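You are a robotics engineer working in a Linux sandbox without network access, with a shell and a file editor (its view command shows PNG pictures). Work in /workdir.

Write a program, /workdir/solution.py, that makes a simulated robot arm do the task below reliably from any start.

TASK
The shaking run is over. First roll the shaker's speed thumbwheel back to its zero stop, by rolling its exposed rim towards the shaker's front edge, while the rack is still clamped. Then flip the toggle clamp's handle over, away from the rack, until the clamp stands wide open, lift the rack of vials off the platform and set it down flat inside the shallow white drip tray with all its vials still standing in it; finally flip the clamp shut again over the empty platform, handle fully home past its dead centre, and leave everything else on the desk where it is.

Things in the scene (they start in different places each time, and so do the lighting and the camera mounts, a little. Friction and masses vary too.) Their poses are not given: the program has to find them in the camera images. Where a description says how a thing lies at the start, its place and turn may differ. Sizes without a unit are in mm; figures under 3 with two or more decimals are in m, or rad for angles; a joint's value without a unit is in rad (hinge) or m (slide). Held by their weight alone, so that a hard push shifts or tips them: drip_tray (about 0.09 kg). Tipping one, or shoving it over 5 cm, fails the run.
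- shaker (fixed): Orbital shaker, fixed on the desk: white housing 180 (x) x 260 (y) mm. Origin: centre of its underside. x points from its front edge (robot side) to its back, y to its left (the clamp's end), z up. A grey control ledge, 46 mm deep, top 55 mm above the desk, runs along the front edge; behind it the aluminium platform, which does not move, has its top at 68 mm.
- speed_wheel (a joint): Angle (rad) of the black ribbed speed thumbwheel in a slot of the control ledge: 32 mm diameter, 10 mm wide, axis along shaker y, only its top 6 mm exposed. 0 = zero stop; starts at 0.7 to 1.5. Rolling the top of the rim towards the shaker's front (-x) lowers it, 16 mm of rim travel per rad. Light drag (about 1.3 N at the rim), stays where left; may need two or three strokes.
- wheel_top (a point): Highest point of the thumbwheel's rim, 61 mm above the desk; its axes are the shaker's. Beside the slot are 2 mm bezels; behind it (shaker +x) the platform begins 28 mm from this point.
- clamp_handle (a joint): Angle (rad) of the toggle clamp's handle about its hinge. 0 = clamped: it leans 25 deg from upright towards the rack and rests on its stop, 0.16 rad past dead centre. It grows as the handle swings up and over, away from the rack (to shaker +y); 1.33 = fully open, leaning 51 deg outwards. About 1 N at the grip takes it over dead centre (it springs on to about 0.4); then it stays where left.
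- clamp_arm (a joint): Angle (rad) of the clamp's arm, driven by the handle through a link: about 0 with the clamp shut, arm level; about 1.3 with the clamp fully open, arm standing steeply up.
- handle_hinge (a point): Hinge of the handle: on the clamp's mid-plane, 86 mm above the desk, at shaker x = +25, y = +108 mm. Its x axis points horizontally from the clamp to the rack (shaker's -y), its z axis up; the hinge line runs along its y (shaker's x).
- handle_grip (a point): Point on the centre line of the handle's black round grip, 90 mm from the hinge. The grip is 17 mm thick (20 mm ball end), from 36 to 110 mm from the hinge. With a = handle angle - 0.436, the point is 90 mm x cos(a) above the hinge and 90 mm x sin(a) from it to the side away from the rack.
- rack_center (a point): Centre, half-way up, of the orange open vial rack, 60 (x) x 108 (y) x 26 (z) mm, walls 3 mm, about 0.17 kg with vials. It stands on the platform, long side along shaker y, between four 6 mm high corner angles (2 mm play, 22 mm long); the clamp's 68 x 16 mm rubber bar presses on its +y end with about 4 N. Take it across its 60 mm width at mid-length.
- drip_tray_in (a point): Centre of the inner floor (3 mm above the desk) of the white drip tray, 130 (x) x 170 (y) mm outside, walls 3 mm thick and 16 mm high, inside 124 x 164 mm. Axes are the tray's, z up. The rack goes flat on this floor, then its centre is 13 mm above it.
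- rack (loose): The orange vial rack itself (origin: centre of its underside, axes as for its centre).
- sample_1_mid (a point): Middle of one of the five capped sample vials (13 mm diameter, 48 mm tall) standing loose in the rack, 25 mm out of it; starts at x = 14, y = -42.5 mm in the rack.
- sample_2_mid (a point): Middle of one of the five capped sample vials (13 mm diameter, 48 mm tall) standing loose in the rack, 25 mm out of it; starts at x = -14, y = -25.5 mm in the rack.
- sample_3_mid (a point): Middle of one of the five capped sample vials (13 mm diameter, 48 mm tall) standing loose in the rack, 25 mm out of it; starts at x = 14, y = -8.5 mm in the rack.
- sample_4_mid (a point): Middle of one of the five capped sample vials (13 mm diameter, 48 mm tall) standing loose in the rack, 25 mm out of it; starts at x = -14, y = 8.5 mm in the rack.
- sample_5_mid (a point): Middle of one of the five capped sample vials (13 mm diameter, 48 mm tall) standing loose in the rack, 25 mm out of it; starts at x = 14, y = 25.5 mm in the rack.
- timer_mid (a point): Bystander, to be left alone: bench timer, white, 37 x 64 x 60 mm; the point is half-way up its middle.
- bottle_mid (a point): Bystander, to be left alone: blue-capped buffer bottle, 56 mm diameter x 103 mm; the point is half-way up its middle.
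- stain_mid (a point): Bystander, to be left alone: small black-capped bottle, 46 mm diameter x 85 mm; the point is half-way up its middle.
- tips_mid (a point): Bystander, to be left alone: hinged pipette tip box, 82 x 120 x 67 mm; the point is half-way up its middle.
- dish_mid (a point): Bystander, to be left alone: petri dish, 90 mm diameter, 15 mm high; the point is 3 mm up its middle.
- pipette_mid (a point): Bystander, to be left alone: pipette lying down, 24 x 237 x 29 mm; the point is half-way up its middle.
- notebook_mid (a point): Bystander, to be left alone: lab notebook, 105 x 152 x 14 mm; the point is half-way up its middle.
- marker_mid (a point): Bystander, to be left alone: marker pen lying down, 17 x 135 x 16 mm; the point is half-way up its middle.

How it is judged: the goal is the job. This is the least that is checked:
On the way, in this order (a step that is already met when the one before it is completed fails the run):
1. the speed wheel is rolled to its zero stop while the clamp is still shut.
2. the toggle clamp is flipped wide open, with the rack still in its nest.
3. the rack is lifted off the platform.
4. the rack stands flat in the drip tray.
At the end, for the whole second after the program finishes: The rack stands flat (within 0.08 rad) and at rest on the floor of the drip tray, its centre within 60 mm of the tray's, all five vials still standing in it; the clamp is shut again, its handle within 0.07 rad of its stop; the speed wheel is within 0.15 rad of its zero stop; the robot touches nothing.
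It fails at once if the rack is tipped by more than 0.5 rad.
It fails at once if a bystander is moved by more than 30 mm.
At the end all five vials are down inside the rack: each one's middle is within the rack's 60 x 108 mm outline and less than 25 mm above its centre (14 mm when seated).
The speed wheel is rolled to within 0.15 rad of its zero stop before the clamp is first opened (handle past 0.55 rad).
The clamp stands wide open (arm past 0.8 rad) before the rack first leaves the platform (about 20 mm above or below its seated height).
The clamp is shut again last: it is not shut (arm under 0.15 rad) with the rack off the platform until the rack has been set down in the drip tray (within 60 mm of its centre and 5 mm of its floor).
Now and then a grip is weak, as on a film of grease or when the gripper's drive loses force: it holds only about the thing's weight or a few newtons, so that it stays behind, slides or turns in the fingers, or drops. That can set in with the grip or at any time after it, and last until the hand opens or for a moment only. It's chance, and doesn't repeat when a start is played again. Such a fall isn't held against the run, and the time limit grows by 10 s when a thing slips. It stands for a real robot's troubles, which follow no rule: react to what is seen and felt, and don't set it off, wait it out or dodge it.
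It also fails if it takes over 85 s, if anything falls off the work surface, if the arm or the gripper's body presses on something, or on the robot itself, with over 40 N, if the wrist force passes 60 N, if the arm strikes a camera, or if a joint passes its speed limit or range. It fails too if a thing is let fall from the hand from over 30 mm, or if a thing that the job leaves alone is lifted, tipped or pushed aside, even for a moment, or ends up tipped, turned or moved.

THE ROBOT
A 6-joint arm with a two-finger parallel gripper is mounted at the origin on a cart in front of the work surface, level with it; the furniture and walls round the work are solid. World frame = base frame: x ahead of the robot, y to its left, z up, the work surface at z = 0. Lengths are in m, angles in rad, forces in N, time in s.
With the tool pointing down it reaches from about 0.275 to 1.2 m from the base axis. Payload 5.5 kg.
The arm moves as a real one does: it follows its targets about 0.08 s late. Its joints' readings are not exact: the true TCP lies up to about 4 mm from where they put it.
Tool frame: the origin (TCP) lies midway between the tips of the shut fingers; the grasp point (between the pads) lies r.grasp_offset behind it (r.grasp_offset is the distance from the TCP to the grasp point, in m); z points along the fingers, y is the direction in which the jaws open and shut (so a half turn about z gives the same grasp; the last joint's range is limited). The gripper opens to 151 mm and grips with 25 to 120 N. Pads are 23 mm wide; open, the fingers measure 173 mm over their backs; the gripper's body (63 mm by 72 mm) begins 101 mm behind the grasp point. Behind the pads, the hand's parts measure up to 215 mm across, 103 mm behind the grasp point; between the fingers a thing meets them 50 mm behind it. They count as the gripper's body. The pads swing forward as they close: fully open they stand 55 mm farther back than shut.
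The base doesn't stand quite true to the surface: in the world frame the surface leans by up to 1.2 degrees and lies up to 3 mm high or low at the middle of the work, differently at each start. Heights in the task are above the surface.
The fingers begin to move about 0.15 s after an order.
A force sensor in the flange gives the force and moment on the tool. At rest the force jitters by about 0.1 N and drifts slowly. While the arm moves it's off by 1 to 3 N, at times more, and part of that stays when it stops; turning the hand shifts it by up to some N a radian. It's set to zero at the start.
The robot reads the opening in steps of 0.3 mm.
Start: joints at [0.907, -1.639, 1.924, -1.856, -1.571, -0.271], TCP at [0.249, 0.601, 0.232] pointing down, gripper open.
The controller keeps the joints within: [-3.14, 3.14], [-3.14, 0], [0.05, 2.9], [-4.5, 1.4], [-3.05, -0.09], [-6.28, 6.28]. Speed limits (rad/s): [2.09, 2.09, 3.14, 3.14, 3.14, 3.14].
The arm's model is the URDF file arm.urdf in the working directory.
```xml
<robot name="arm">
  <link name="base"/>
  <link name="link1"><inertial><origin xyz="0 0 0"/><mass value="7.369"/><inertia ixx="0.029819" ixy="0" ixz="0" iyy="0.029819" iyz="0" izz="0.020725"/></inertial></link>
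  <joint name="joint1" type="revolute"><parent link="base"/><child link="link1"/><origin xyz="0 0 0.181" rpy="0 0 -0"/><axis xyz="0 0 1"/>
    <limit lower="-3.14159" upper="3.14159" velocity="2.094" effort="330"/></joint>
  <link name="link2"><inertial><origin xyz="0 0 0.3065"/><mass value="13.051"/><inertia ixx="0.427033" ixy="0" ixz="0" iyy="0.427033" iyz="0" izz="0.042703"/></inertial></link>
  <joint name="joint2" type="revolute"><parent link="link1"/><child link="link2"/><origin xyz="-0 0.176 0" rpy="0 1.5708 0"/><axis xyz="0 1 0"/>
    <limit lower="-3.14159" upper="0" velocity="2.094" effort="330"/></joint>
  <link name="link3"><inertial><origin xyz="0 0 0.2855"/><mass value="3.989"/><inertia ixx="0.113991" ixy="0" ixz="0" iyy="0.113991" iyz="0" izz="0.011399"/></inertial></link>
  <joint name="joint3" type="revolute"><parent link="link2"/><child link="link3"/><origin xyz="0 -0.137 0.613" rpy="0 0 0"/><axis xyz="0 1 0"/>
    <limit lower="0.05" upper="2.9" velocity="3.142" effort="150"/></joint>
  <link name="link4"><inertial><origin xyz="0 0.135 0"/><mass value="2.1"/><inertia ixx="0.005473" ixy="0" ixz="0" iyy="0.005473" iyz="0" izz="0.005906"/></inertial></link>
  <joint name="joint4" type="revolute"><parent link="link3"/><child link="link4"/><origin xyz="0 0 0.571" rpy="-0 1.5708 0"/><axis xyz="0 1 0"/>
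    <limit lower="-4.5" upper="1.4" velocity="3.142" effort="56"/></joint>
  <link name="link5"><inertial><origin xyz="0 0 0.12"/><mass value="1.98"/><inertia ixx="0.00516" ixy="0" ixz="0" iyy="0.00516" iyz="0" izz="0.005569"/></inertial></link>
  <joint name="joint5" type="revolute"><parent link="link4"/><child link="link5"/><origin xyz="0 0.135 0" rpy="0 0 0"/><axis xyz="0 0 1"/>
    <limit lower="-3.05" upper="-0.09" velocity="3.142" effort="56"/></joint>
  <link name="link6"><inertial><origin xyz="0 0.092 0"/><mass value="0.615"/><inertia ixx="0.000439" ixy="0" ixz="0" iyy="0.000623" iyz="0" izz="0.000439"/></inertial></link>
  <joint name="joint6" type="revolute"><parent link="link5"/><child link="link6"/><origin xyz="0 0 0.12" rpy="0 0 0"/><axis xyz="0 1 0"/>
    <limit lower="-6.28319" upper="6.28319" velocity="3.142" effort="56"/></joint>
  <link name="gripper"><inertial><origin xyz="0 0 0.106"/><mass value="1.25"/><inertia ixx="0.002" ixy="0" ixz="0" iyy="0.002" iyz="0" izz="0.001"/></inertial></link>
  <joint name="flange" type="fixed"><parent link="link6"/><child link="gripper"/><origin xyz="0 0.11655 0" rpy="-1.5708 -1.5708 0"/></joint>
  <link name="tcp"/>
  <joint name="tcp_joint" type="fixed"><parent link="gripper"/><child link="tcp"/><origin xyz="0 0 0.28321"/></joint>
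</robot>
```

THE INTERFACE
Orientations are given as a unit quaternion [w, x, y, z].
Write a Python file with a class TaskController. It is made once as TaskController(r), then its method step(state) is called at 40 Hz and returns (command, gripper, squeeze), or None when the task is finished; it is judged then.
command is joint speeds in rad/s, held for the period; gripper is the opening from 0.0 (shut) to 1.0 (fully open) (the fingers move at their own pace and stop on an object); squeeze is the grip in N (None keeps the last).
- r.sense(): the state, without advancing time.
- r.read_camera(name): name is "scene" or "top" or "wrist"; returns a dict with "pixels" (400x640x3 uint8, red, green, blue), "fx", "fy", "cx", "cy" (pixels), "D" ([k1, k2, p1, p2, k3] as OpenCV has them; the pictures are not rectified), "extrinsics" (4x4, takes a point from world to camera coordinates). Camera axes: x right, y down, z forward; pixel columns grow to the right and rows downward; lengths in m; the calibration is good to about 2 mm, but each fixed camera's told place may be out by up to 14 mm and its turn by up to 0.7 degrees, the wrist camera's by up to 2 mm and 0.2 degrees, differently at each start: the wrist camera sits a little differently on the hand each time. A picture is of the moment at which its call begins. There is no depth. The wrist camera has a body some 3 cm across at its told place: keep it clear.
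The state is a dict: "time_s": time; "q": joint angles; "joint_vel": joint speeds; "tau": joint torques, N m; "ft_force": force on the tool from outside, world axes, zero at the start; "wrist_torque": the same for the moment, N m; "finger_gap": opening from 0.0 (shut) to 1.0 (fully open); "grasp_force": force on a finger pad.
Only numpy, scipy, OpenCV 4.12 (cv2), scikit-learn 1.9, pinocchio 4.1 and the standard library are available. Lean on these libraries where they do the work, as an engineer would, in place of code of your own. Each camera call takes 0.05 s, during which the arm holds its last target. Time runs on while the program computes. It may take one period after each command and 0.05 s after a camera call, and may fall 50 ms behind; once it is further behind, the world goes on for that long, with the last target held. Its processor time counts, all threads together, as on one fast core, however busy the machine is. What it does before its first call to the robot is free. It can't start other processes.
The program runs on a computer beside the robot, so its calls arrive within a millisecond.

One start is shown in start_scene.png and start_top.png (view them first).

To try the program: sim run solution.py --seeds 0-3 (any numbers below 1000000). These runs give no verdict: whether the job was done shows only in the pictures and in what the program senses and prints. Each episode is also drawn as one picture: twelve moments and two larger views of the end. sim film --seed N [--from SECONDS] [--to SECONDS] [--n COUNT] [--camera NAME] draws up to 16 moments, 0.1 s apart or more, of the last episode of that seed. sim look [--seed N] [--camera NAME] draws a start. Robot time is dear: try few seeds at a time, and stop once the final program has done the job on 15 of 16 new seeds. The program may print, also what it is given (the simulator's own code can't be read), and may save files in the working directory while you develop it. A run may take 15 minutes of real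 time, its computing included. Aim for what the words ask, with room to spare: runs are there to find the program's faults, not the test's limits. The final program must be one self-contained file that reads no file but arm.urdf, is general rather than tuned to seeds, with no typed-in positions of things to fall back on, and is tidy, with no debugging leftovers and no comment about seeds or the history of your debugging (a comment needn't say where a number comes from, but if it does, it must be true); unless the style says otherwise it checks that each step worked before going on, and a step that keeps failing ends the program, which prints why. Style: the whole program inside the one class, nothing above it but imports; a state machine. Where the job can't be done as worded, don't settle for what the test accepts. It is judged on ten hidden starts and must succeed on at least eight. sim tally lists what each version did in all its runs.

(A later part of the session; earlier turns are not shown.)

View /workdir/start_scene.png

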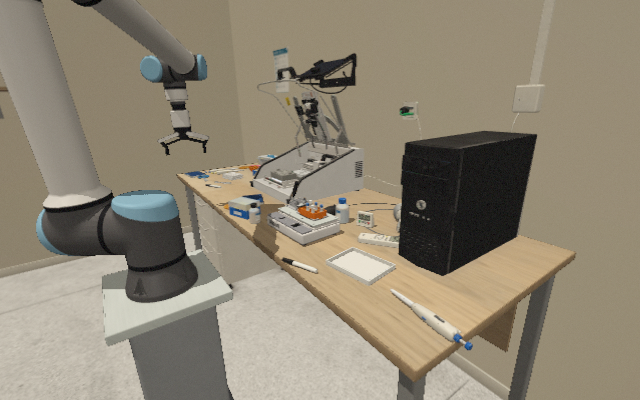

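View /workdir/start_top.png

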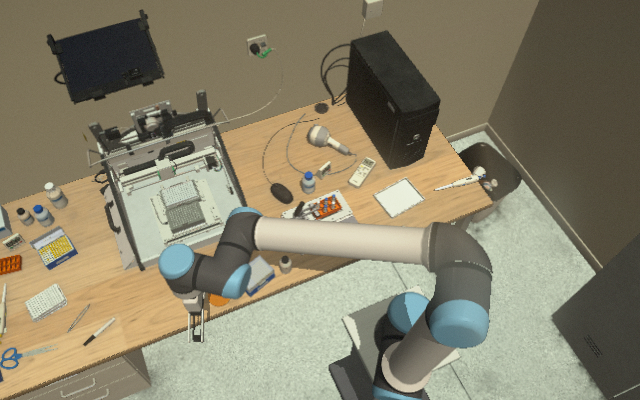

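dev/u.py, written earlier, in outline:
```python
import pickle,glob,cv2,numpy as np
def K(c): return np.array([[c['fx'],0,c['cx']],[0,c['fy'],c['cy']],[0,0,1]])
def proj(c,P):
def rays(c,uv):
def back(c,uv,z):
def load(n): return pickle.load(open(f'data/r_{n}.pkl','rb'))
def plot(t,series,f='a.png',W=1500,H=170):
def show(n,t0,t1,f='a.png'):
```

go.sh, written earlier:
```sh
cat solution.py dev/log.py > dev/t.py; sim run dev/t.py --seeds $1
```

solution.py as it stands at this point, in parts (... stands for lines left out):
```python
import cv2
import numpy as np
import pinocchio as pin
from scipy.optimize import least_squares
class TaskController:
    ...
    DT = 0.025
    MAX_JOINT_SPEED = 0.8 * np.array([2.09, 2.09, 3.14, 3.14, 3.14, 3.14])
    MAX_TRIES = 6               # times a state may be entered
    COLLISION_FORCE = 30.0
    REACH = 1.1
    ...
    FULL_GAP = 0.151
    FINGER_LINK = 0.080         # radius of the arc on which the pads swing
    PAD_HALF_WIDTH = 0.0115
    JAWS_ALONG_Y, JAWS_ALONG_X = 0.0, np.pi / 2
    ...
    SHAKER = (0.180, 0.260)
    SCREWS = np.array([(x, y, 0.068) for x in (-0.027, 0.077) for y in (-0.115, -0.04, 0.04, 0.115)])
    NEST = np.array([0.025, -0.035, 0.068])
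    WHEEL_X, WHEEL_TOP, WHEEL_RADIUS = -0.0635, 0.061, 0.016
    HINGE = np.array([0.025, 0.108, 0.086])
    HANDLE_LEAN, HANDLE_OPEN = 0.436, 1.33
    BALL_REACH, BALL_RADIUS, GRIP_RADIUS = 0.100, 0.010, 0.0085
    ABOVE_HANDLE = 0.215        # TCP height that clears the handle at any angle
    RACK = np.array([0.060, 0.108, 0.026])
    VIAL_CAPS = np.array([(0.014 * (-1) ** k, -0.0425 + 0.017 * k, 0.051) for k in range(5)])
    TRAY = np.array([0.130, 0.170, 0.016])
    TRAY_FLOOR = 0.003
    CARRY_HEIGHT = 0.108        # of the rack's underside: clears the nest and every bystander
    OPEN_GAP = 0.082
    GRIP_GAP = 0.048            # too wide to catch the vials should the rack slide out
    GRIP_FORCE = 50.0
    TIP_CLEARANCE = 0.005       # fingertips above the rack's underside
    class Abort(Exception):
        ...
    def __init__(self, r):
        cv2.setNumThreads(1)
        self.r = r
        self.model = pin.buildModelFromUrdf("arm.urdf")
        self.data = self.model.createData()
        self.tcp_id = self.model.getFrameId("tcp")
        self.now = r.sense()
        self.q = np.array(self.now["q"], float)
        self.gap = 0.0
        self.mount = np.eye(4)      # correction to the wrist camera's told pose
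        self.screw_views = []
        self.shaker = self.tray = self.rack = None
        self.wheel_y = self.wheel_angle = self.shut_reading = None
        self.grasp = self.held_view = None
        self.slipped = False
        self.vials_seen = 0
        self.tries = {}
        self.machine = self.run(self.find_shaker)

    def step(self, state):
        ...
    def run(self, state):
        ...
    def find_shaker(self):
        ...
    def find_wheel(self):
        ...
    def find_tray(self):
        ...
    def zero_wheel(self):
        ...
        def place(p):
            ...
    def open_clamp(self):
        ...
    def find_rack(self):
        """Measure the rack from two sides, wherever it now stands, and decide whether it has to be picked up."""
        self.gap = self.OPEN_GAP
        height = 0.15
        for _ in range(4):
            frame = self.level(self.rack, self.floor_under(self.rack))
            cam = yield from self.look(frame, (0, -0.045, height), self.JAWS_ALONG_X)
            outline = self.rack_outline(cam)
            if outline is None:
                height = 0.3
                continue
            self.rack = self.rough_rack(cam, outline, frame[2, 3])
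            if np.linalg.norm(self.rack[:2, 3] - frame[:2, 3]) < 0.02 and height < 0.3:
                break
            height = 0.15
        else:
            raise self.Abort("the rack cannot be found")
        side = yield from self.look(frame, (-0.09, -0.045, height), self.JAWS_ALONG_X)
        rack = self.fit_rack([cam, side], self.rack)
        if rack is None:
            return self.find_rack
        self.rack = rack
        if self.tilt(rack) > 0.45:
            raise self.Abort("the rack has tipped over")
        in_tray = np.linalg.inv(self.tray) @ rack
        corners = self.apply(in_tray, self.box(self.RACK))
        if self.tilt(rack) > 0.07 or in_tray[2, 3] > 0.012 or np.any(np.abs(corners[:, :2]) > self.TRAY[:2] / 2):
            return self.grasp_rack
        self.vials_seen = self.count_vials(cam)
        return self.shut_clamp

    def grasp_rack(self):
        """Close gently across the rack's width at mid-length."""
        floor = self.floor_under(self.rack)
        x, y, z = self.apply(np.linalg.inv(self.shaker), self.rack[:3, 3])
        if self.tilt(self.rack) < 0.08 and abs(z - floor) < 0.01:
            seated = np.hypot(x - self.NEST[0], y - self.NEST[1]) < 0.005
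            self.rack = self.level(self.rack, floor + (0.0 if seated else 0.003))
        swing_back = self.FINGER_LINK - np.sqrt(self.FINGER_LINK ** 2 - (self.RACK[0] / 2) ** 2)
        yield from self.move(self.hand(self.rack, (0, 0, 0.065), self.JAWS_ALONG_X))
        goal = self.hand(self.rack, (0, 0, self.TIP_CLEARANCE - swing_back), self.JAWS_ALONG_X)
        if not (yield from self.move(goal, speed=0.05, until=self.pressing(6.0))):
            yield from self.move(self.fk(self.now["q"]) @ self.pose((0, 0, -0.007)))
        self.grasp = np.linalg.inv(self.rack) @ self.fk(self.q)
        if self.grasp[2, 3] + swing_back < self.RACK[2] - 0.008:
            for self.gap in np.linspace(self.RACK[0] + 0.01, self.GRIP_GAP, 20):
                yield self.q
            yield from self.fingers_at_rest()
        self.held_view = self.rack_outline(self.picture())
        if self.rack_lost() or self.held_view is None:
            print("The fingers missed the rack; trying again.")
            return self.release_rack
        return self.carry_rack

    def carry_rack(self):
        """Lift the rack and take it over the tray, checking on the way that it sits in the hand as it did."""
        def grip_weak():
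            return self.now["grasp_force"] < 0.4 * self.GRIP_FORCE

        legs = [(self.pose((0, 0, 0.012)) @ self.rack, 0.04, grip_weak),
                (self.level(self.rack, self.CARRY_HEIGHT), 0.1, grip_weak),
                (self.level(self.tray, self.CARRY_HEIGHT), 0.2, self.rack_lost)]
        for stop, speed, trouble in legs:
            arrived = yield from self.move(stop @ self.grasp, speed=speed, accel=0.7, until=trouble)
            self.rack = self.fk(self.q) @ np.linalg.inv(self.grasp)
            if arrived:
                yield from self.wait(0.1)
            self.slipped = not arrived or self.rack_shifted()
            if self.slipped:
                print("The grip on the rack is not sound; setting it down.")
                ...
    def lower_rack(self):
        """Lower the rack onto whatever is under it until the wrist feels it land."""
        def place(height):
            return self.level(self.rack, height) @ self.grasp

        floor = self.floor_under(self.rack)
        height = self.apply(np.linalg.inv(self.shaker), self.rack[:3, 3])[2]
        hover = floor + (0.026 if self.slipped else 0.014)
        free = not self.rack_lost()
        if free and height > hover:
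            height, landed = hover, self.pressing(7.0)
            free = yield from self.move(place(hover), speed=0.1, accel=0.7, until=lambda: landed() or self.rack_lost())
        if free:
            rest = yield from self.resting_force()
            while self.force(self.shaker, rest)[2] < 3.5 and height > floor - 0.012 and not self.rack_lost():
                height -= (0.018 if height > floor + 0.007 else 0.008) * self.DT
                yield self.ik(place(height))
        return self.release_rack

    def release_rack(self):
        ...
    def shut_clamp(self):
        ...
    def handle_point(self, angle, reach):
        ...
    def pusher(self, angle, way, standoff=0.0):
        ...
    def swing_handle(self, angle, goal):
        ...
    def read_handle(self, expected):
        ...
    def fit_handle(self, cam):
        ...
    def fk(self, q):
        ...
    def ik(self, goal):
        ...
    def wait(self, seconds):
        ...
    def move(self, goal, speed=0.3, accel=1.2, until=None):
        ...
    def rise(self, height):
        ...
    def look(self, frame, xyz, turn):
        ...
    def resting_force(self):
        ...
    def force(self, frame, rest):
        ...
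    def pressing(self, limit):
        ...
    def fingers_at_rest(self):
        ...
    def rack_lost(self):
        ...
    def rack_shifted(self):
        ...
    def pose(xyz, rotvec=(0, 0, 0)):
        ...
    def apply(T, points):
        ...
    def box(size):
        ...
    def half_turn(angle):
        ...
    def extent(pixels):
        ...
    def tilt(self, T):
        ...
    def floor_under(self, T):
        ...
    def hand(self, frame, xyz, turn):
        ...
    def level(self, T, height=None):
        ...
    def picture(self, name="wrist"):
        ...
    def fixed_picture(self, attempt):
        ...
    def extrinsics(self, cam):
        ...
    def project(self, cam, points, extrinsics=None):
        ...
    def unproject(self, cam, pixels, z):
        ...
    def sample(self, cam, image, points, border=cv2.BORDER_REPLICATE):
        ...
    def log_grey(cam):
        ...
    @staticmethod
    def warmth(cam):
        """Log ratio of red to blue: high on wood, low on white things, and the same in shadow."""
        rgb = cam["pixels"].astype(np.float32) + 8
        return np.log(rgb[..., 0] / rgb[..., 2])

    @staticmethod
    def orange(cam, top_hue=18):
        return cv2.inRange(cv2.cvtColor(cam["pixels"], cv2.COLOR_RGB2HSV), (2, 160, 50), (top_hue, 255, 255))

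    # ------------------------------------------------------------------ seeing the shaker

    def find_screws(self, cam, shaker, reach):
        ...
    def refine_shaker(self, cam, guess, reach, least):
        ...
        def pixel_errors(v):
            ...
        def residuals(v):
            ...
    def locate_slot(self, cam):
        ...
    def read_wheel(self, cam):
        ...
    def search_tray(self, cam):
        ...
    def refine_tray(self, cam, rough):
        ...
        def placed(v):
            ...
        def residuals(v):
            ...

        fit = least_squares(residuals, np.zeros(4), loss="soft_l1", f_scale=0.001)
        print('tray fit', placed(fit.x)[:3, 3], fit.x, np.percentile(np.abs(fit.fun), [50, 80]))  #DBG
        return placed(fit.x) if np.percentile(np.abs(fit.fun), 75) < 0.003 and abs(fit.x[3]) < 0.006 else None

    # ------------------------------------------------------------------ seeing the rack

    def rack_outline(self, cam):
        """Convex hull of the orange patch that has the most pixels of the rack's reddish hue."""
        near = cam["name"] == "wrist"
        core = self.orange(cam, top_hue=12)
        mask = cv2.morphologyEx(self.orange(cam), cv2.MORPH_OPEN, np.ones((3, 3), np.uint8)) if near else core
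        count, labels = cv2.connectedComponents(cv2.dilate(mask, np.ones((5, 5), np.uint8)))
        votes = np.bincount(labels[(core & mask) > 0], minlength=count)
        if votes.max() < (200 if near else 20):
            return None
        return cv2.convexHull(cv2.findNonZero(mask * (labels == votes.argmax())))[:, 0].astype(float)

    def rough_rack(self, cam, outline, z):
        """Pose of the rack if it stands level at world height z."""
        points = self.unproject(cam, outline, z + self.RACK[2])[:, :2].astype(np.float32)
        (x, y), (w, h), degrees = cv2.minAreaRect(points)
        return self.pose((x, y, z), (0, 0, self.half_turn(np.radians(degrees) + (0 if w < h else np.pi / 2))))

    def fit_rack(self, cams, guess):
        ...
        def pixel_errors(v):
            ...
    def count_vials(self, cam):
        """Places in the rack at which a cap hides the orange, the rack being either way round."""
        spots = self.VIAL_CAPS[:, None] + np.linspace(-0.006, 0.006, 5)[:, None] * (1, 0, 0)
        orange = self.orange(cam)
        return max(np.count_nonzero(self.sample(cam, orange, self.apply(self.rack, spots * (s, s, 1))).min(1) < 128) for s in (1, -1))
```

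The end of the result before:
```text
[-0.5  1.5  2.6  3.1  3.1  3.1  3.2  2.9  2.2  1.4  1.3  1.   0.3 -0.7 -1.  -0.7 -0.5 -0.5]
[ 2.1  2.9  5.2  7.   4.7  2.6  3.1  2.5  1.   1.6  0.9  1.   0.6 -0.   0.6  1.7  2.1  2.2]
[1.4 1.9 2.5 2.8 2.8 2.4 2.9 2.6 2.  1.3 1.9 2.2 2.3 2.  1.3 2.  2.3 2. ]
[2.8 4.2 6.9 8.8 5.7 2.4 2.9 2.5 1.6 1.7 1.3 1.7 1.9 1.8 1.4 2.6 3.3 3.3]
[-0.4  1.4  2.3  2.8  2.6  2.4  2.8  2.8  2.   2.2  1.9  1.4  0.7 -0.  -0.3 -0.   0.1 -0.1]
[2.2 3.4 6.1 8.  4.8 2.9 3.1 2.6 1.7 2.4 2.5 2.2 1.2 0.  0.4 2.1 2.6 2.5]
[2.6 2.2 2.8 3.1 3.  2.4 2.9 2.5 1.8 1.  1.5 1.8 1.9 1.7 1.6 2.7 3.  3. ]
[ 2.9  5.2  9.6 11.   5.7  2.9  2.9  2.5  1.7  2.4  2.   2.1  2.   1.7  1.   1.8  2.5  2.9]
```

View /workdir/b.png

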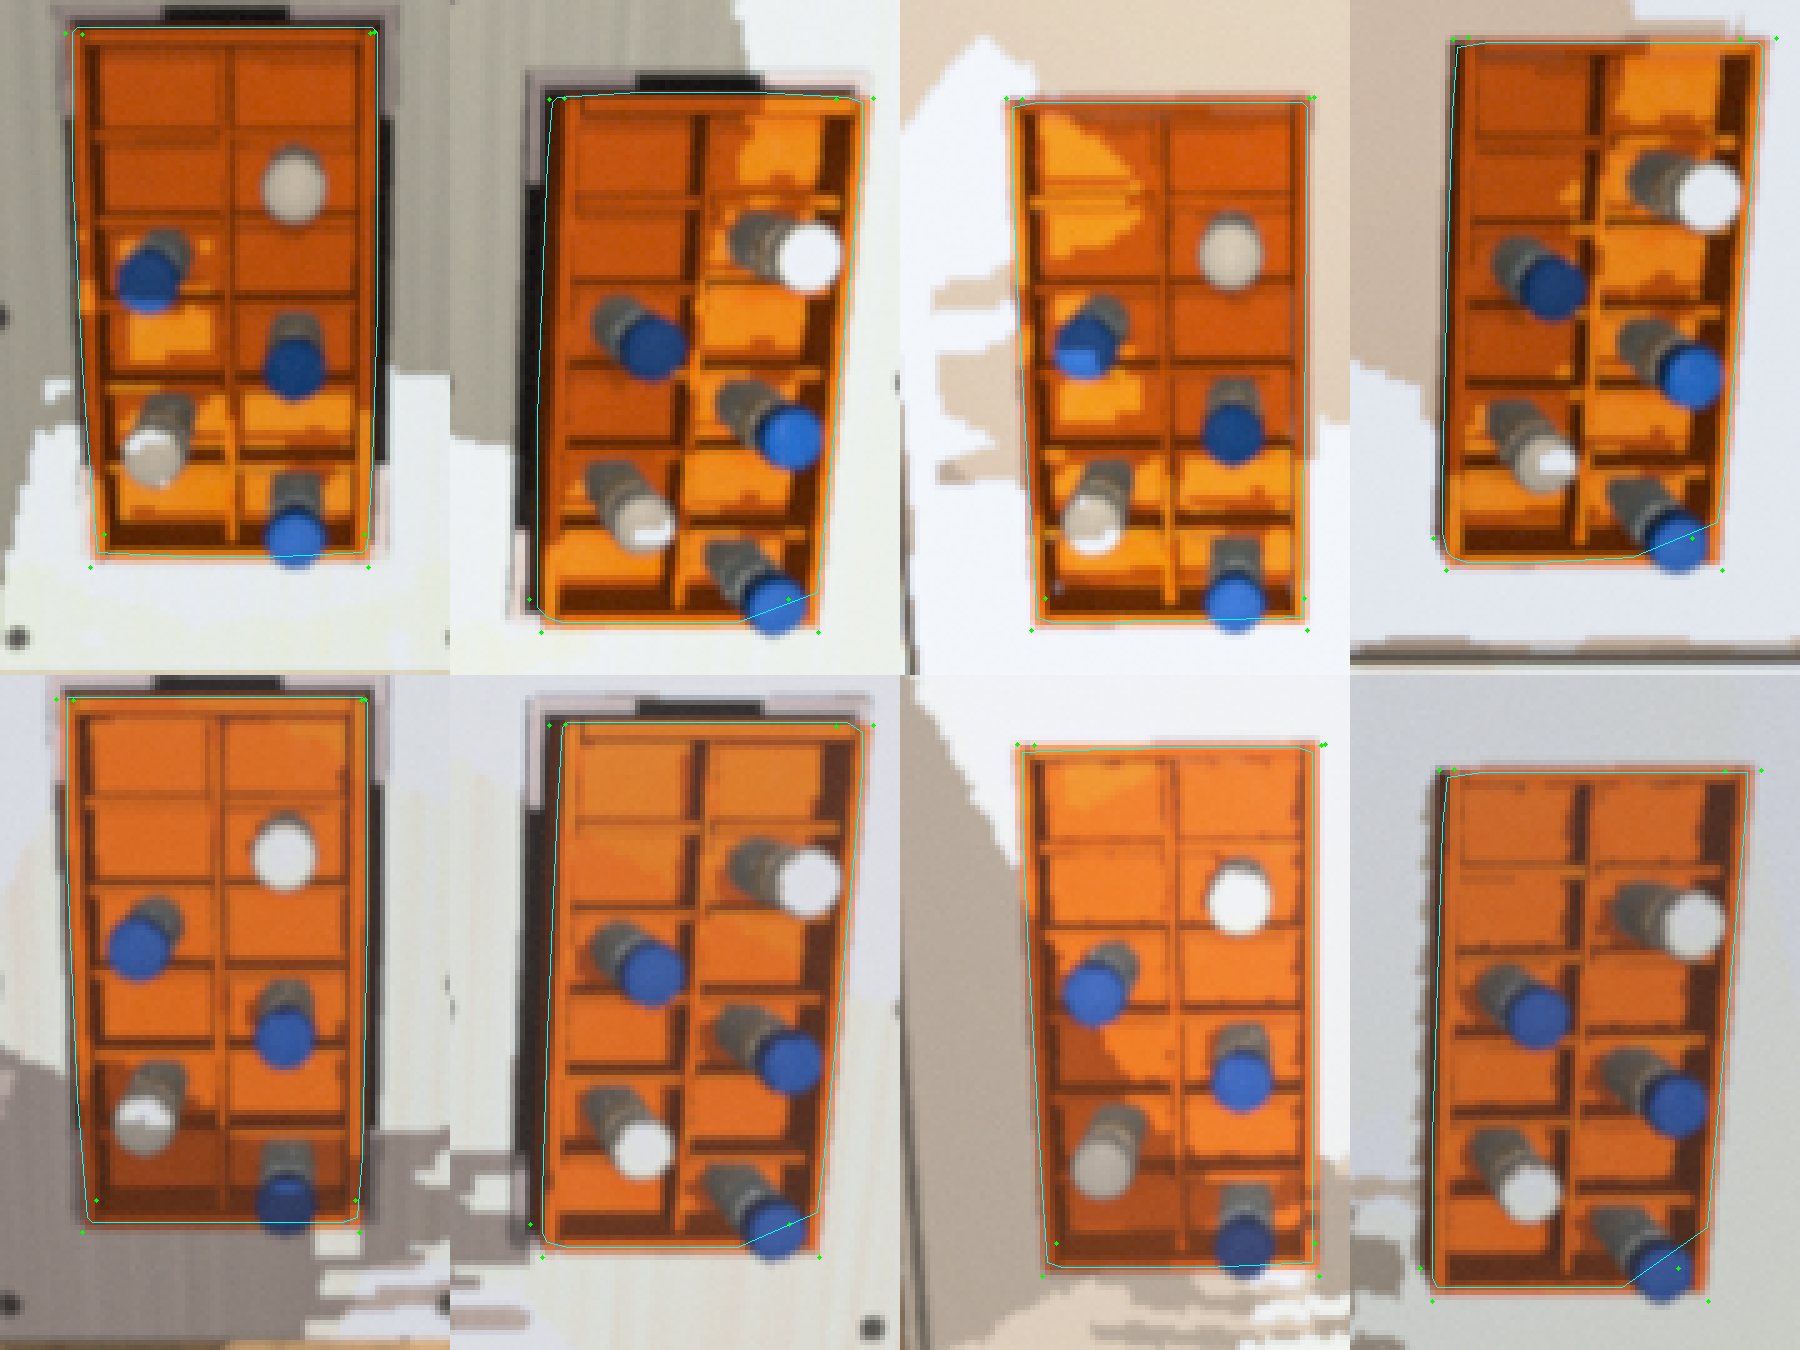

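```bash
cd /workdir; cat > dev/v6.py <<'E'
from u import *
src=open('solution.py').read().replace('top_hue=18','top_hue=22')
V={'base':src}
V['noopen']=src.replace('cv2.morphologyEx(self.orange(cam), cv2.MORPH_OPEN, np.ones((3, 3), np.uint8))','self.orange(cam)')
V['lin']=V['noopen'].replace("        return cv2.convexHull(cv2.findNonZero(mask * (labels == votes.argmax())))","""        rgb=cam['pixels'].astype('f4');f=rgb[...,0]-rgb[...,1];g=rgb[...,0]-1.0*rgb[...,1]-0.4*(rgb[...,1]-rgb[...,2])
        k=np.ones((5,5),'u1');mask=((g>0.45*cv2.dilate(g,k))&(g>15)).astype('u1')
        return cv2.convexHull(cv2.findNonZero(mask * (labels == votes.argmax())))""")
for k,src in V.items():
 print(k);exec(src);s=TaskController.__new__(TaskController)
 for n in(43059,42067,49124):
  D=load(n);P=D['pics'];s.shaker=D['shaker'];s.mount=D['mount'];s.tray=D['tray']
  F=[c for c in P if c['state']=='find_rack']
  for a,b in zip(F[::2],F[1::2]):s.fit_rack([a,b],s.rough_rack(a,s.rack_outline(a),.068 if a is not F[-2] else 0))
  for c in P:
    if c['state']=='grasp_rack':h=s.rack_outline(c)
    if c['state']=='carry_rack':print(np.abs(s.extent(h)-s.extent(s.rack_outline(c))).mean().round(2),end=' ')
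  print()
E
python dev/v6.py
```

```text
base
rack [ 0.0256 -0.0344  0.0599] [0.0468 0.2968 0.0599] [-0.0194 -0.0089 -0.0123  0.6371] 0.6253507745572637
rack [-0.0365 -0.3283 -0.0031] [-0.0003  0.0001 -0.0031] [0.007  0.0093 0.0038 1.6899] 0.6669953058121285
0.32 0.81 1.27 
rack [ 0.0257 -0.0348  0.0615] [0.0795 0.3037 0.0615] [-0.0282 -0.0152 -0.0042  1.0806] 0.751148694953113
rack [ 0.0122 -0.3477  0.0005] [-0.0005  0.0009  0.0005] [ 0.026   0.0008 -0.0056  2.2513] 0.8294433772826015
0.11 0.66 0.64 
rack [ 0.0257 -0.035   0.0635] [0.0494 0.3187 0.0606] [-0.0184 -0.0044 -0.0086  0.4762] 0.6453236759074957
rack [ 0.0265 -0.035   0.0635] [0.0502 0.3189 0.0605] [-0.0062  0.0031  0.0048  0.6116] 0.5940581481320082
rack [-0.0986 -0.3331 -0.0004] [ 0.0002 -0.0004 -0.0039] [ 0.0132 -0.0096 -0.0048  1.5914] 0.5228090312252522
4.2 12.62 0.16 0.51 0.7 
noopen
rack [ 0.0262 -0.035   0.0609] [0.0474 0.2962 0.0609] [-0.036  -0.032  -0.0018  0.4134] 0.3627224552509677
rack [-0.0364 -0.3286 -0.0021] [-0.0001 -0.0002 -0.0021] [-0.0017  0.0016  0.0055  1.5834] 0.29680383017900247
0.1 0.69 1.16 
rack [ 0.0262 -0.0354  0.0625] [0.0799 0.303  0.0625] [-0.0485 -0.0309  0.0009  0.9407] 0.37753701519263116
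rack [ 0.0127 -0.3481  0.0008] [-0.0001  0.0003  0.0008] [-0.0109 -0.0096 -0.0039  2.1161] 0.3010027887593875
0.21 0.24 0.49 
rack [ 0.0257 -0.0354  0.0642] [0.0495 0.3183 0.0612] [-0.0383 -0.0055 -0.0088  0.4414] 0.27632997954491273
rack [ 0.0267 -0.0354  0.0646] [0.0505 0.3185 0.0617] [-0.0209 -0.0077  0.0056  0.4989] 0.36456321336422204
rack [-0.0983 -0.3335  0.0002] [ 0.0006 -0.0007 -0.0033] [-0.0043 -0.0233  0.0006  1.5133] 0.34686483727520323
4.15 12.63 0.21 0.66 0.83 
lin
rack [ 0.0258 -0.035   0.0636] [0.047  0.2962 0.0636] [-0.0275 -0.012  -0.0038  0.3135] 0.26306459065566745
rack [-0.0365 -0.3285 -0.0013] [-0.0003 -0.     -0.0013] [-0.0026  0.0066  0.0004  0.6811] 0.20913754410312577
0.1 0.51 0.59 
rack [ 0.0257 -0.0345  0.0661] [0.0796 0.304  0.0661] [-0.0088 -0.0073 -0.0057  0.6068] 0.29763812366658293
rack [ 0.0134 -0.348   0.001 ] [0.0006 0.0003 0.001 ] [-0.0135 -0.0486 -0.0019  1.2133] 0.384486456895698
0.12 0.27 0.41 
rack [ 0.0256 -0.035   0.0671] [0.0493 0.3187 0.0642] [-0.0268 -0.0087 -0.0036  0.426 ] 0.3267183265581585
rack [ 0.0273 -0.0355  0.0662] [0.0511 0.3185 0.0633] [-0.0178 -0.0318 -0.0046  0.3201] 0.32284492090712874
rack [-0.0982 -0.3336  0.0025] [ 0.0006 -0.0008 -0.001 ] [-0.0203 -0.0193 -0.0048  1.1008] 0.34715068939991994
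4.08 12.43 0.04 0.32 0.33
```

```bash
cd /workdir; python - <<'E'
s=open('solution.py').read()
def between(a,b,new):
    global s
    i=s.index(a);j=s.index(b,i);s=s[:i]+new+s[j:]
def rep(a,b):
    global s
    assert a in s,a
    s=s.replace(a,b)
rep('top_hue=18','top_hue=22')
between("    def rack_outline","    def rough_rack",'''    def rack_outline(self, cam):
        """Convex hull of the orange patch that has the most pixels of the rack's reddish hue."""
        near, square = cam["name"] == "wrist", np.ones((5, 5), np.uint8)
        core = self.orange(cam, top_hue=12)
        _, labels = cv2.connectedComponents(cv2.dilate(self.orange(cam) if near else core, square))
        votes = np.bincount(labels[core > 0], minlength=1)
        if votes.max() < (200 if near else 20):
            return None
        redness = cam["pixels"].astype(np.float32) @ np.float32([1.0, -1.4, 0.4])
        inside = (labels == votes.argmax()) & (redness > np.maximum(0.45 * cv2.dilate(redness, square), 15))
        return cv2.convexHull(cv2.findNonZero(inside.astype(np.uint8)))[:, 0].astype(float) if inside.any() else None

''')
rep("if self.tilt(rack) > 0.07 or in_tray[2, 3] > 0.012 or np.any(np.abs(corners[:, :2]) > self.TRAY[:2] / 2):","within_walls = np.all(np.abs(corners[:, :2]) < self.TRAY[:2] / 2 - 0.001)\n        if not within_walls or self.tilt(rack) > 0.09 or in_tray[2, 3] > 0.012:")
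rep("""            self.rack = self.level(self.rack, floor + (0.0 if seated else 0.003))
""","""            self.rack = self.level(self.rack, floor + (0.0 if seated else 0.003))
        else:
            lowest = self.apply(np.linalg.inv(self.shaker) @ self.rack, self.box(self.RACK))[:, 2].min()
            self.rack = self.pose((0, 0, np.clip(floor - lowest, 0.0, 0.005) + 0.002)) @ self.rack
""")
rep("""            for self.gap in np.linspace(self.RACK[0] + 0.01, self.GRIP_GAP, 20):
""","""            for gap in np.linspace(self.RACK[0] + 0.01, self.GRIP_GAP, 20):
                self.gap = gap
""")
rep("""            self.slipped = not arrived or self.rack_shifted()
            if self.slipped:
""","""            if not arrived or self.rack_shifted():
""")
rep("        self.slipped = False\n","")
rep("hover = floor + (0.026 if self.slipped else 0.014)","hover = floor + 0.03")
rep("(0.018 if height","(0.02 if height")
open('solution.py','w').write(s)
E
python -c "
from dev.u import *
S=pickle.load(open(glob.glob('data/p1_*')[0],'rb'));W=[c for c in S if c['name']=='wrist']
def tri(obs):
    A=np.zeros((3,3));b=np.zeros(3)
    for c,u in obs:
        o,d=rays(c,[u]);d=d[0]/np.linalg.norm(d);M=np.eye(3)-np.outer(d,d);A+=M;b+=M@o
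    return np.linalg.solve(A,b)
print(tri([(W[4],(138,51)),(W[5],(167,55))]),tri([(W[4],(138,51)),(W[0],(378,2))]))
cv2.imwrite('a.png',np.hstack([cv2.resize(S[4]['pixels'][130:260,220:380,::-1],None,fx=6,fy=6,interpolation=cv2.INTER_CUBIC),cv2.resize(S[7]['pixels'][170:300,150:310,::-1],None,fx=6,fy=6,interpolation=cv2.INTER_CUBIC)]))
"; sh dev/go.sh 6-11
```

View /workdir/a.png

```text
[0.601  0.3208 0.0187] [0.5995 0.3141 0.0318]
seed 6: ran (56.0 s)
  peaks (forces smoothed over 0.04 s; joint_speed as a share of its limit): {'wrist_N': 14.03, 'joint_speed': 0.63}
  printed:
    shaker [ 0.517   0.0782  0.0066  0.0004  0.0047  0.0011 -0.     -0.     -0.      0.     -0.0002 -0.0001] 7 0.05624930847309985
    shaker [ 0.5176  0.0789  0.0064 -0.0003  0.0121  0.0006 -0.0007  0.0001  0.0001 -0.0014 -0.001  -0.0002] 7 0.06357949154805047
    slot -0.05499999999999994 0.89006186
    tray scene 0.1764886 [ 0.4562 -0.3168  0.0073]
    tray wrist 0.46387833 [ 0.4479 -0.3311  0.0074]
    tray fit [ 0.4481 -0.3338  0.0074] [ 0.0002 -0.0027 -0.0795  0.    ] [0.0002 0.0003]
    mark 0.08500000000000041 1.6407452
    mark 0.02000000000000035 1.6214533
    mark 0.02000000000000035 1.6088762
    handle 0.025000000000000105 0.6316066
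    swing end 1.3515075169762067
    handle 1.3100000000000012 0.59196573
    rack [ 0.0258 -0.0346  0.0668] [0.0652 0.3844 0.0668] [-0.0162 -0.0047 -0.0049  0.3761] 0.25667418911803525
    shift 0.05390588075939067
    shift 0.35729807790350687
    shift 0.5492823375041455
    rack [-0.0694 -0.412   0.0038] [0.0004 0.0007 0.0038] [ 0.0003 -0.0342 -0.0051  0.9775] 0.2643970110610923
    handle 1.3200000000000012 0.6257856
    swing end -0.007768162492291368
    handle 0.025000000000000105 0.6128144
    Done.
    data/r_48277.pkl find_shaker@0.0 find_wheel@2.4 find_tray@4.2 zero_wheel@7.3 zero_wheel@12.0 zero_wheel@16.0 open_clamp@20.9 open_clamp@28.8 find_rack@29.6 grasp_rack@31.9 carry_rack@34.8 lower_rack@38.0 release_rack@41.3 find_rack@42.4 shut_clamp@44.3 shut_clamp@53.5
seed 7: ran (56.28 s)
  peaks (forces smoothed over 0.04 s; joint_speed as a share of its limit): {'wrist_N': 12.05, 'joint_speed': 0.61}
  printed:
    shaker [ 0.5407  0.1243  0.0037  0.0055 -0.0057  0.0354  0.     -0.      0.      0.0002  0.0002  0.0001] 8 0.07744828952096494
    shaker [ 0.5429  0.1258  0.0035  0.0076 -0.006   0.0357 -0.0014  0.0006  0.0002 -0.0014 -0.0014 -0.0003] 8 0.07094537813019386
    slot -0.05499999999999994 0.78045726
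    tray scene 0.22723736 [ 0.4742 -0.3319 -0.0004]
    tray wrist 0.4104055 [ 0.4866 -0.3264 -0.0003]
    tray fit [ 0.4818 -0.3269 -0.0004] [-0.0048 -0.0009  0.0237 -0.0003] [0.0002 0.0003]
    mark 0.4050000000000007 1.7020805
    mark 0.03000000000000036 1.4900832
    mark 0.03000000000000036 1.5040238
    handle 8.326672684688674e-17 0.58567137
    swing end 1.3315149118958647
    handle 1.305000000000001 0.634507
    rack [ 0.0254 -0.0348  0.0669] [0.0687 0.4224 0.0669] [-0.0228 -0.0094 -0.0033  0.5233] 0.2795275200906196
    shift 0.16432087237190707
    shift 0.3605751360745278
    shift 0.3142364775097712
    rack [-0.0773 -0.4495  0.0004] [-0.0001  0.0008  0.0004] [-0.0099 -0.0186 -0.0064  1.1482] 0.28176826444877695
    handle 1.3150000000000013 0.63454074
    swing end -0.006523814793490394
    handle 0.015000000000000097 0.5996972
    Done.
    data/r_41566.pkl find_shaker@0.0 find_wheel@2.3 find_tray@4.2 zero_wheel@7.5 zero_wheel@12.1 zero_wheel@16.0 open_clamp@20.8 open_clamp@28.4 find_rack@29.2 grasp_rack@31.5 carry_rack@34.4 lower_rack@37.9 release_rack@41.5 find_rack@42.5 shut_clamp@44.5 shut_clamp@53.7
seed 8: ran (50.45 s)
  peaks (forces smoothed over 0.04 s; joint_speed as a share of its limit): {'wrist_N': 11.59, 'joint_speed': 0.63}
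  printed:
    shaker [ 0.5244  0.1112  0.0015 -0.0048  0.0012  0.14   -0.     -0.      0.     -0.0002 -0.     -0.    ] 8 0.06437736196524035
    shaker [ 0.5256  0.1121  0.0015 -0.0071  0.0064  0.1399 -0.0011  0.0004  0.0002 -0.0015 -0.0008 -0.0002] 7 0.07091659997573885
    slot -0.05499999999999994 0.9298303
    tray scene 0.20813546 [ 0.5066 -0.2324  0.0042]
    tray wrist 0.425536 [ 0.4973 -0.2217  0.0041]
    tray fit [ 0.495  -0.2278  0.0042] [-0.0019 -0.0062 -0.0502 -0.    ] [0.0001 0.0003]
    mark 0.025000000000000355 1.2598908
    mark 0.025000000000000355 1.2650049
    handle 0.0200000000000001 0.6076226
    swing end 1.34050600899824
    handle 1.3000000000000012 0.62622243
    rack [ 0.0262 -0.0351  0.0647] [0.0241 0.3139 0.0647] [-0.0128 -0.0307  0.001   0.1286] 0.23680975734547566
    shift 0.19311434109344675
    shift 0.9448721352263116
    shift 0.7415218048896867
    rack [-0.0776 -0.3321  0.0013] [0.0001 0.0002 0.0013] [-0.013  -0.0146 -0.0028  1.0423] 0.2246412872336433
    handle 1.3100000000000012 0.612176
    swing end -0.008756008998242047
    handle 0.005000000000000088 0.6024263
    Done.
    data/r_24884.pkl find_shaker@0.0 find_wheel@2.4 find_tray@4.1 zero_wheel@7.0 zero_wheel@11.4 open_clamp@16.0 open_clamp@23.7 find_rack@24.5 grasp_rack@26.9 carry_rack@29.8 lower_rack@32.7 release_rack@36.1 find_rack@37.1 shut_clamp@39.0 shut_clamp@47.9
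seed 9: ran (50.93 s)
  peaks (forces smoothed over 0.04 s; joint_speed as a share of its limit): {'wrist_N': 14.02, 'joint_speed': 0.62}
  printed:
    shaker [ 0.5233  0.0656  0.0017 -0.0062  0.0055 -0.083   0.     -0.      0.     -0.0002 -0.0002 -0.0001] 7 0.08846537362998776
    shaker [ 0.523   0.0651  0.0023 -0.0106  0.0146 -0.0838 -0.0002 -0.0001 -0.      0.0003 -0.0003 -0.    ] 7 0.08045430797378827
    slot -0.05499999999999994 0.5166974
    tray scene 0.15955101 [ 0.4672 -0.2413  0.0063]
    tray wrist 0.4413442 [ 0.461  -0.2558  0.0065]
    tray fit [ 0.4626 -0.2579  0.0065] [ 0.0018 -0.002   0.      0.0001] [0.0001 0.0002]
    mark 0.010000000000000342 1.0718966
    mark 0.010000000000000342 1.0800099
    handle 0.010000000000000092 0.5158166
    swing end 1.3517681624922886
    handle 1.3150000000000013 0.55861324
    rack [ 0.0262 -0.0345  0.068 ] [0.0594 0.2925 0.068 ] [-0.0185 -0.0328 -0.0039  0.7805] 0.369093398991119
    shift 0.0
    shift 0.15754341704445463
    shift 0.199309665347451
    rack [-0.0333 -0.3269  0.0032] [-0.0001  0.0001  0.0032] [-0.0239 -0.0066  0.0008  1.0422] 0.3050333294634201
    handle 1.3200000000000012 0.56194586
    swing end -0.004268162492291368
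    handle 0.005000000000000088 0.515501
    Done.
    data/r_57710.pkl find_shaker@0.0 find_wheel@2.4 find_tray@4.3 zero_wheel@7.2 zero_wheel@11.7 open_clamp@16.5 open_clamp@24.4 find_rack@25.2 grasp_rack@27.5 carry_rack@30.4 lower_rack@33.3 release_rack@36.6 find_rack@37.6 shut_clamp@39.5 shut_clamp@48.4
seed 10: ran (53.83 s)
  peaks (forces smoothed over 0.04 s; joint_speed as a share of its limit): {'wrist_N': 11.31, 'joint_speed': 0.58}
  printed:
    shaker [ 0.514  -0.0264  0.0026  0.0012  0.0117 -0.0759  0.      0.      0.      0.0001 -0.0003 -0.0001] 8 0.05866015233671451
    shaker [ 0.5167 -0.0244  0.0022  0.002   0.0168 -0.0756 -0.0022  0.0006  0.0002 -0.0027 -0.0021 -0.0005] 7 0.06420453855766178
    slot -0.05499999999999994 0.9008608
    tray scene 0.14265749 [ 0.4849 -0.3055  0.002 ]
    tray wrist 0.3573496 [ 0.4687 -0.3267  0.0022]
    tray fit [ 0.4658 -0.3245  0.0022] [-0.0031  0.0019 -0.0301  0.0002] [0.0002 0.0003]
    mark 0.4400000000000007 1.9866619
    mark 3.3306690738754696e-16 1.3773427
    mark 3.3306690738754696e-16 1.4155321
    handle 0.010000000000000092 0.5998626
    swing end 1.3395181624922892
    handle 1.3000000000000012 0.62090564
    rack [ 0.0257 -0.0351  0.064 ] [0.0458 0.2695 0.064 ] [-0.0166 -0.0081 -0.0012  0.262 ] 0.24000815613688375
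    shift 0.09952982397849602
    shift 0.2644043953515596
    shift 0.3614505681080575
    rack [-0.0286 -0.3024  0.0005] [-0.0005  0.0007  0.0005] [ 0.0001  0.0034 -0.0087  0.9074] 0.20528449074144733
    handle 1.3200000000000012 0.6303517
    swing end -0.009518162492291368
    handle 0.005000000000000088 0.60820085
    Done.
    data/r_33810.pkl find_shaker@0.0 find_wheel@2.7 find_tray@4.7 zero_wheel@7.3 zero_wheel@11.6 zero_wheel@15.2 open_clamp@19.6 open_clamp@27.3 find_rack@28.1 grasp_rack@30.4 carry_rack@33.4 lower_rack@36.2 release_rack@39.5 find_rack@40.5 shut_clamp@42.5 shut_clamp@51.3
seed 11: ran (52.3 s)
  peaks (forces smoothed over 0.04 s; joint_speed as a share of its limit): {'wrist_N': 14.37, 'joint_speed': 0.63}
  printed:
    shaker [ 0.5095  0.1457 -0.0031 -0.0101 -0.0015 -0.1052  0.      0.      0.     -0.0003  0.      0.    ] 6 0.0968215154288868
    shaker [ 0.5097  0.1478 -0.0034 -0.0124 -0.0055 -0.1045 -0.0001  0.0015  0.0004 -0.0018  0.0002  0.0001] 7 0.06701896787879
    slot -0.05499999999999994 0.8912306
    tray scene 0.25025076 [ 0.4548 -0.3422  0.0026]
    tray wrist 0.33135822 [ 0.4748 -0.3322  0.0026]
    tray fit [ 0.4726 -0.33    0.0025] [-0.0022  0.0022  0.0011  0.0001] [0.0002 0.0003]
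    mark 3.3306690738754696e-16 1.7079084
    mark 3.3306690738754696e-16 1.6986866
    handle 0.0200000000000001 0.5904779
    swing end 1.34050600899824
    handle 1.325000000000001 0.6446299
    rack [ 0.0255 -0.035   0.0652] [0.0594 0.4403 0.0652] [-0.0101 -0.0136  0.0016  0.2127] 0.24466283174915937
    shift 0.07876321030672687
    shift 0.16299263825579235
    shift 0.5510922329876096
    rack [ 0.0128 -0.4783  0.0017] [-0.0001  0.0008  0.0017] [-0.0095 -0.0179 -0.0051  1.1851] 0.3402688514607788
    handle 1.305000000000001 0.6203684
    swing end -0.0040075169762093885
    handle 0.0200000000000001 0.5855191
    Done.
    data/r_60335.pkl find_shaker@0.0 find_wheel@2.2 find_tray@4.2 zero_wheel@7.8 zero_wheel@12.1 open_clamp@16.7 open_clamp@24.4 find_rack@25.2 grasp_rack@27.6 carry_rack@30.5 lower_rack@34.0 release_rack@37.5 find_rack@38.5 shut_clamp@40.5 shut_clamp@49.8
seed 6 drawn, picture: /workdir/pics/film_12_6.png
seed 7 drawn, picture: /workdir/pics/film_12_7.png
seed 8 drawn, picture: /workdir/pics/film_12_8.png
seed 9 drawn, picture: /workdir/pics/film_12_9.png
seed 10 drawn, picture: /workdir/pics/film_12_10.png
seed 11 drawn, picture: /workdir/pics/film_12_11.png
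6 run
```

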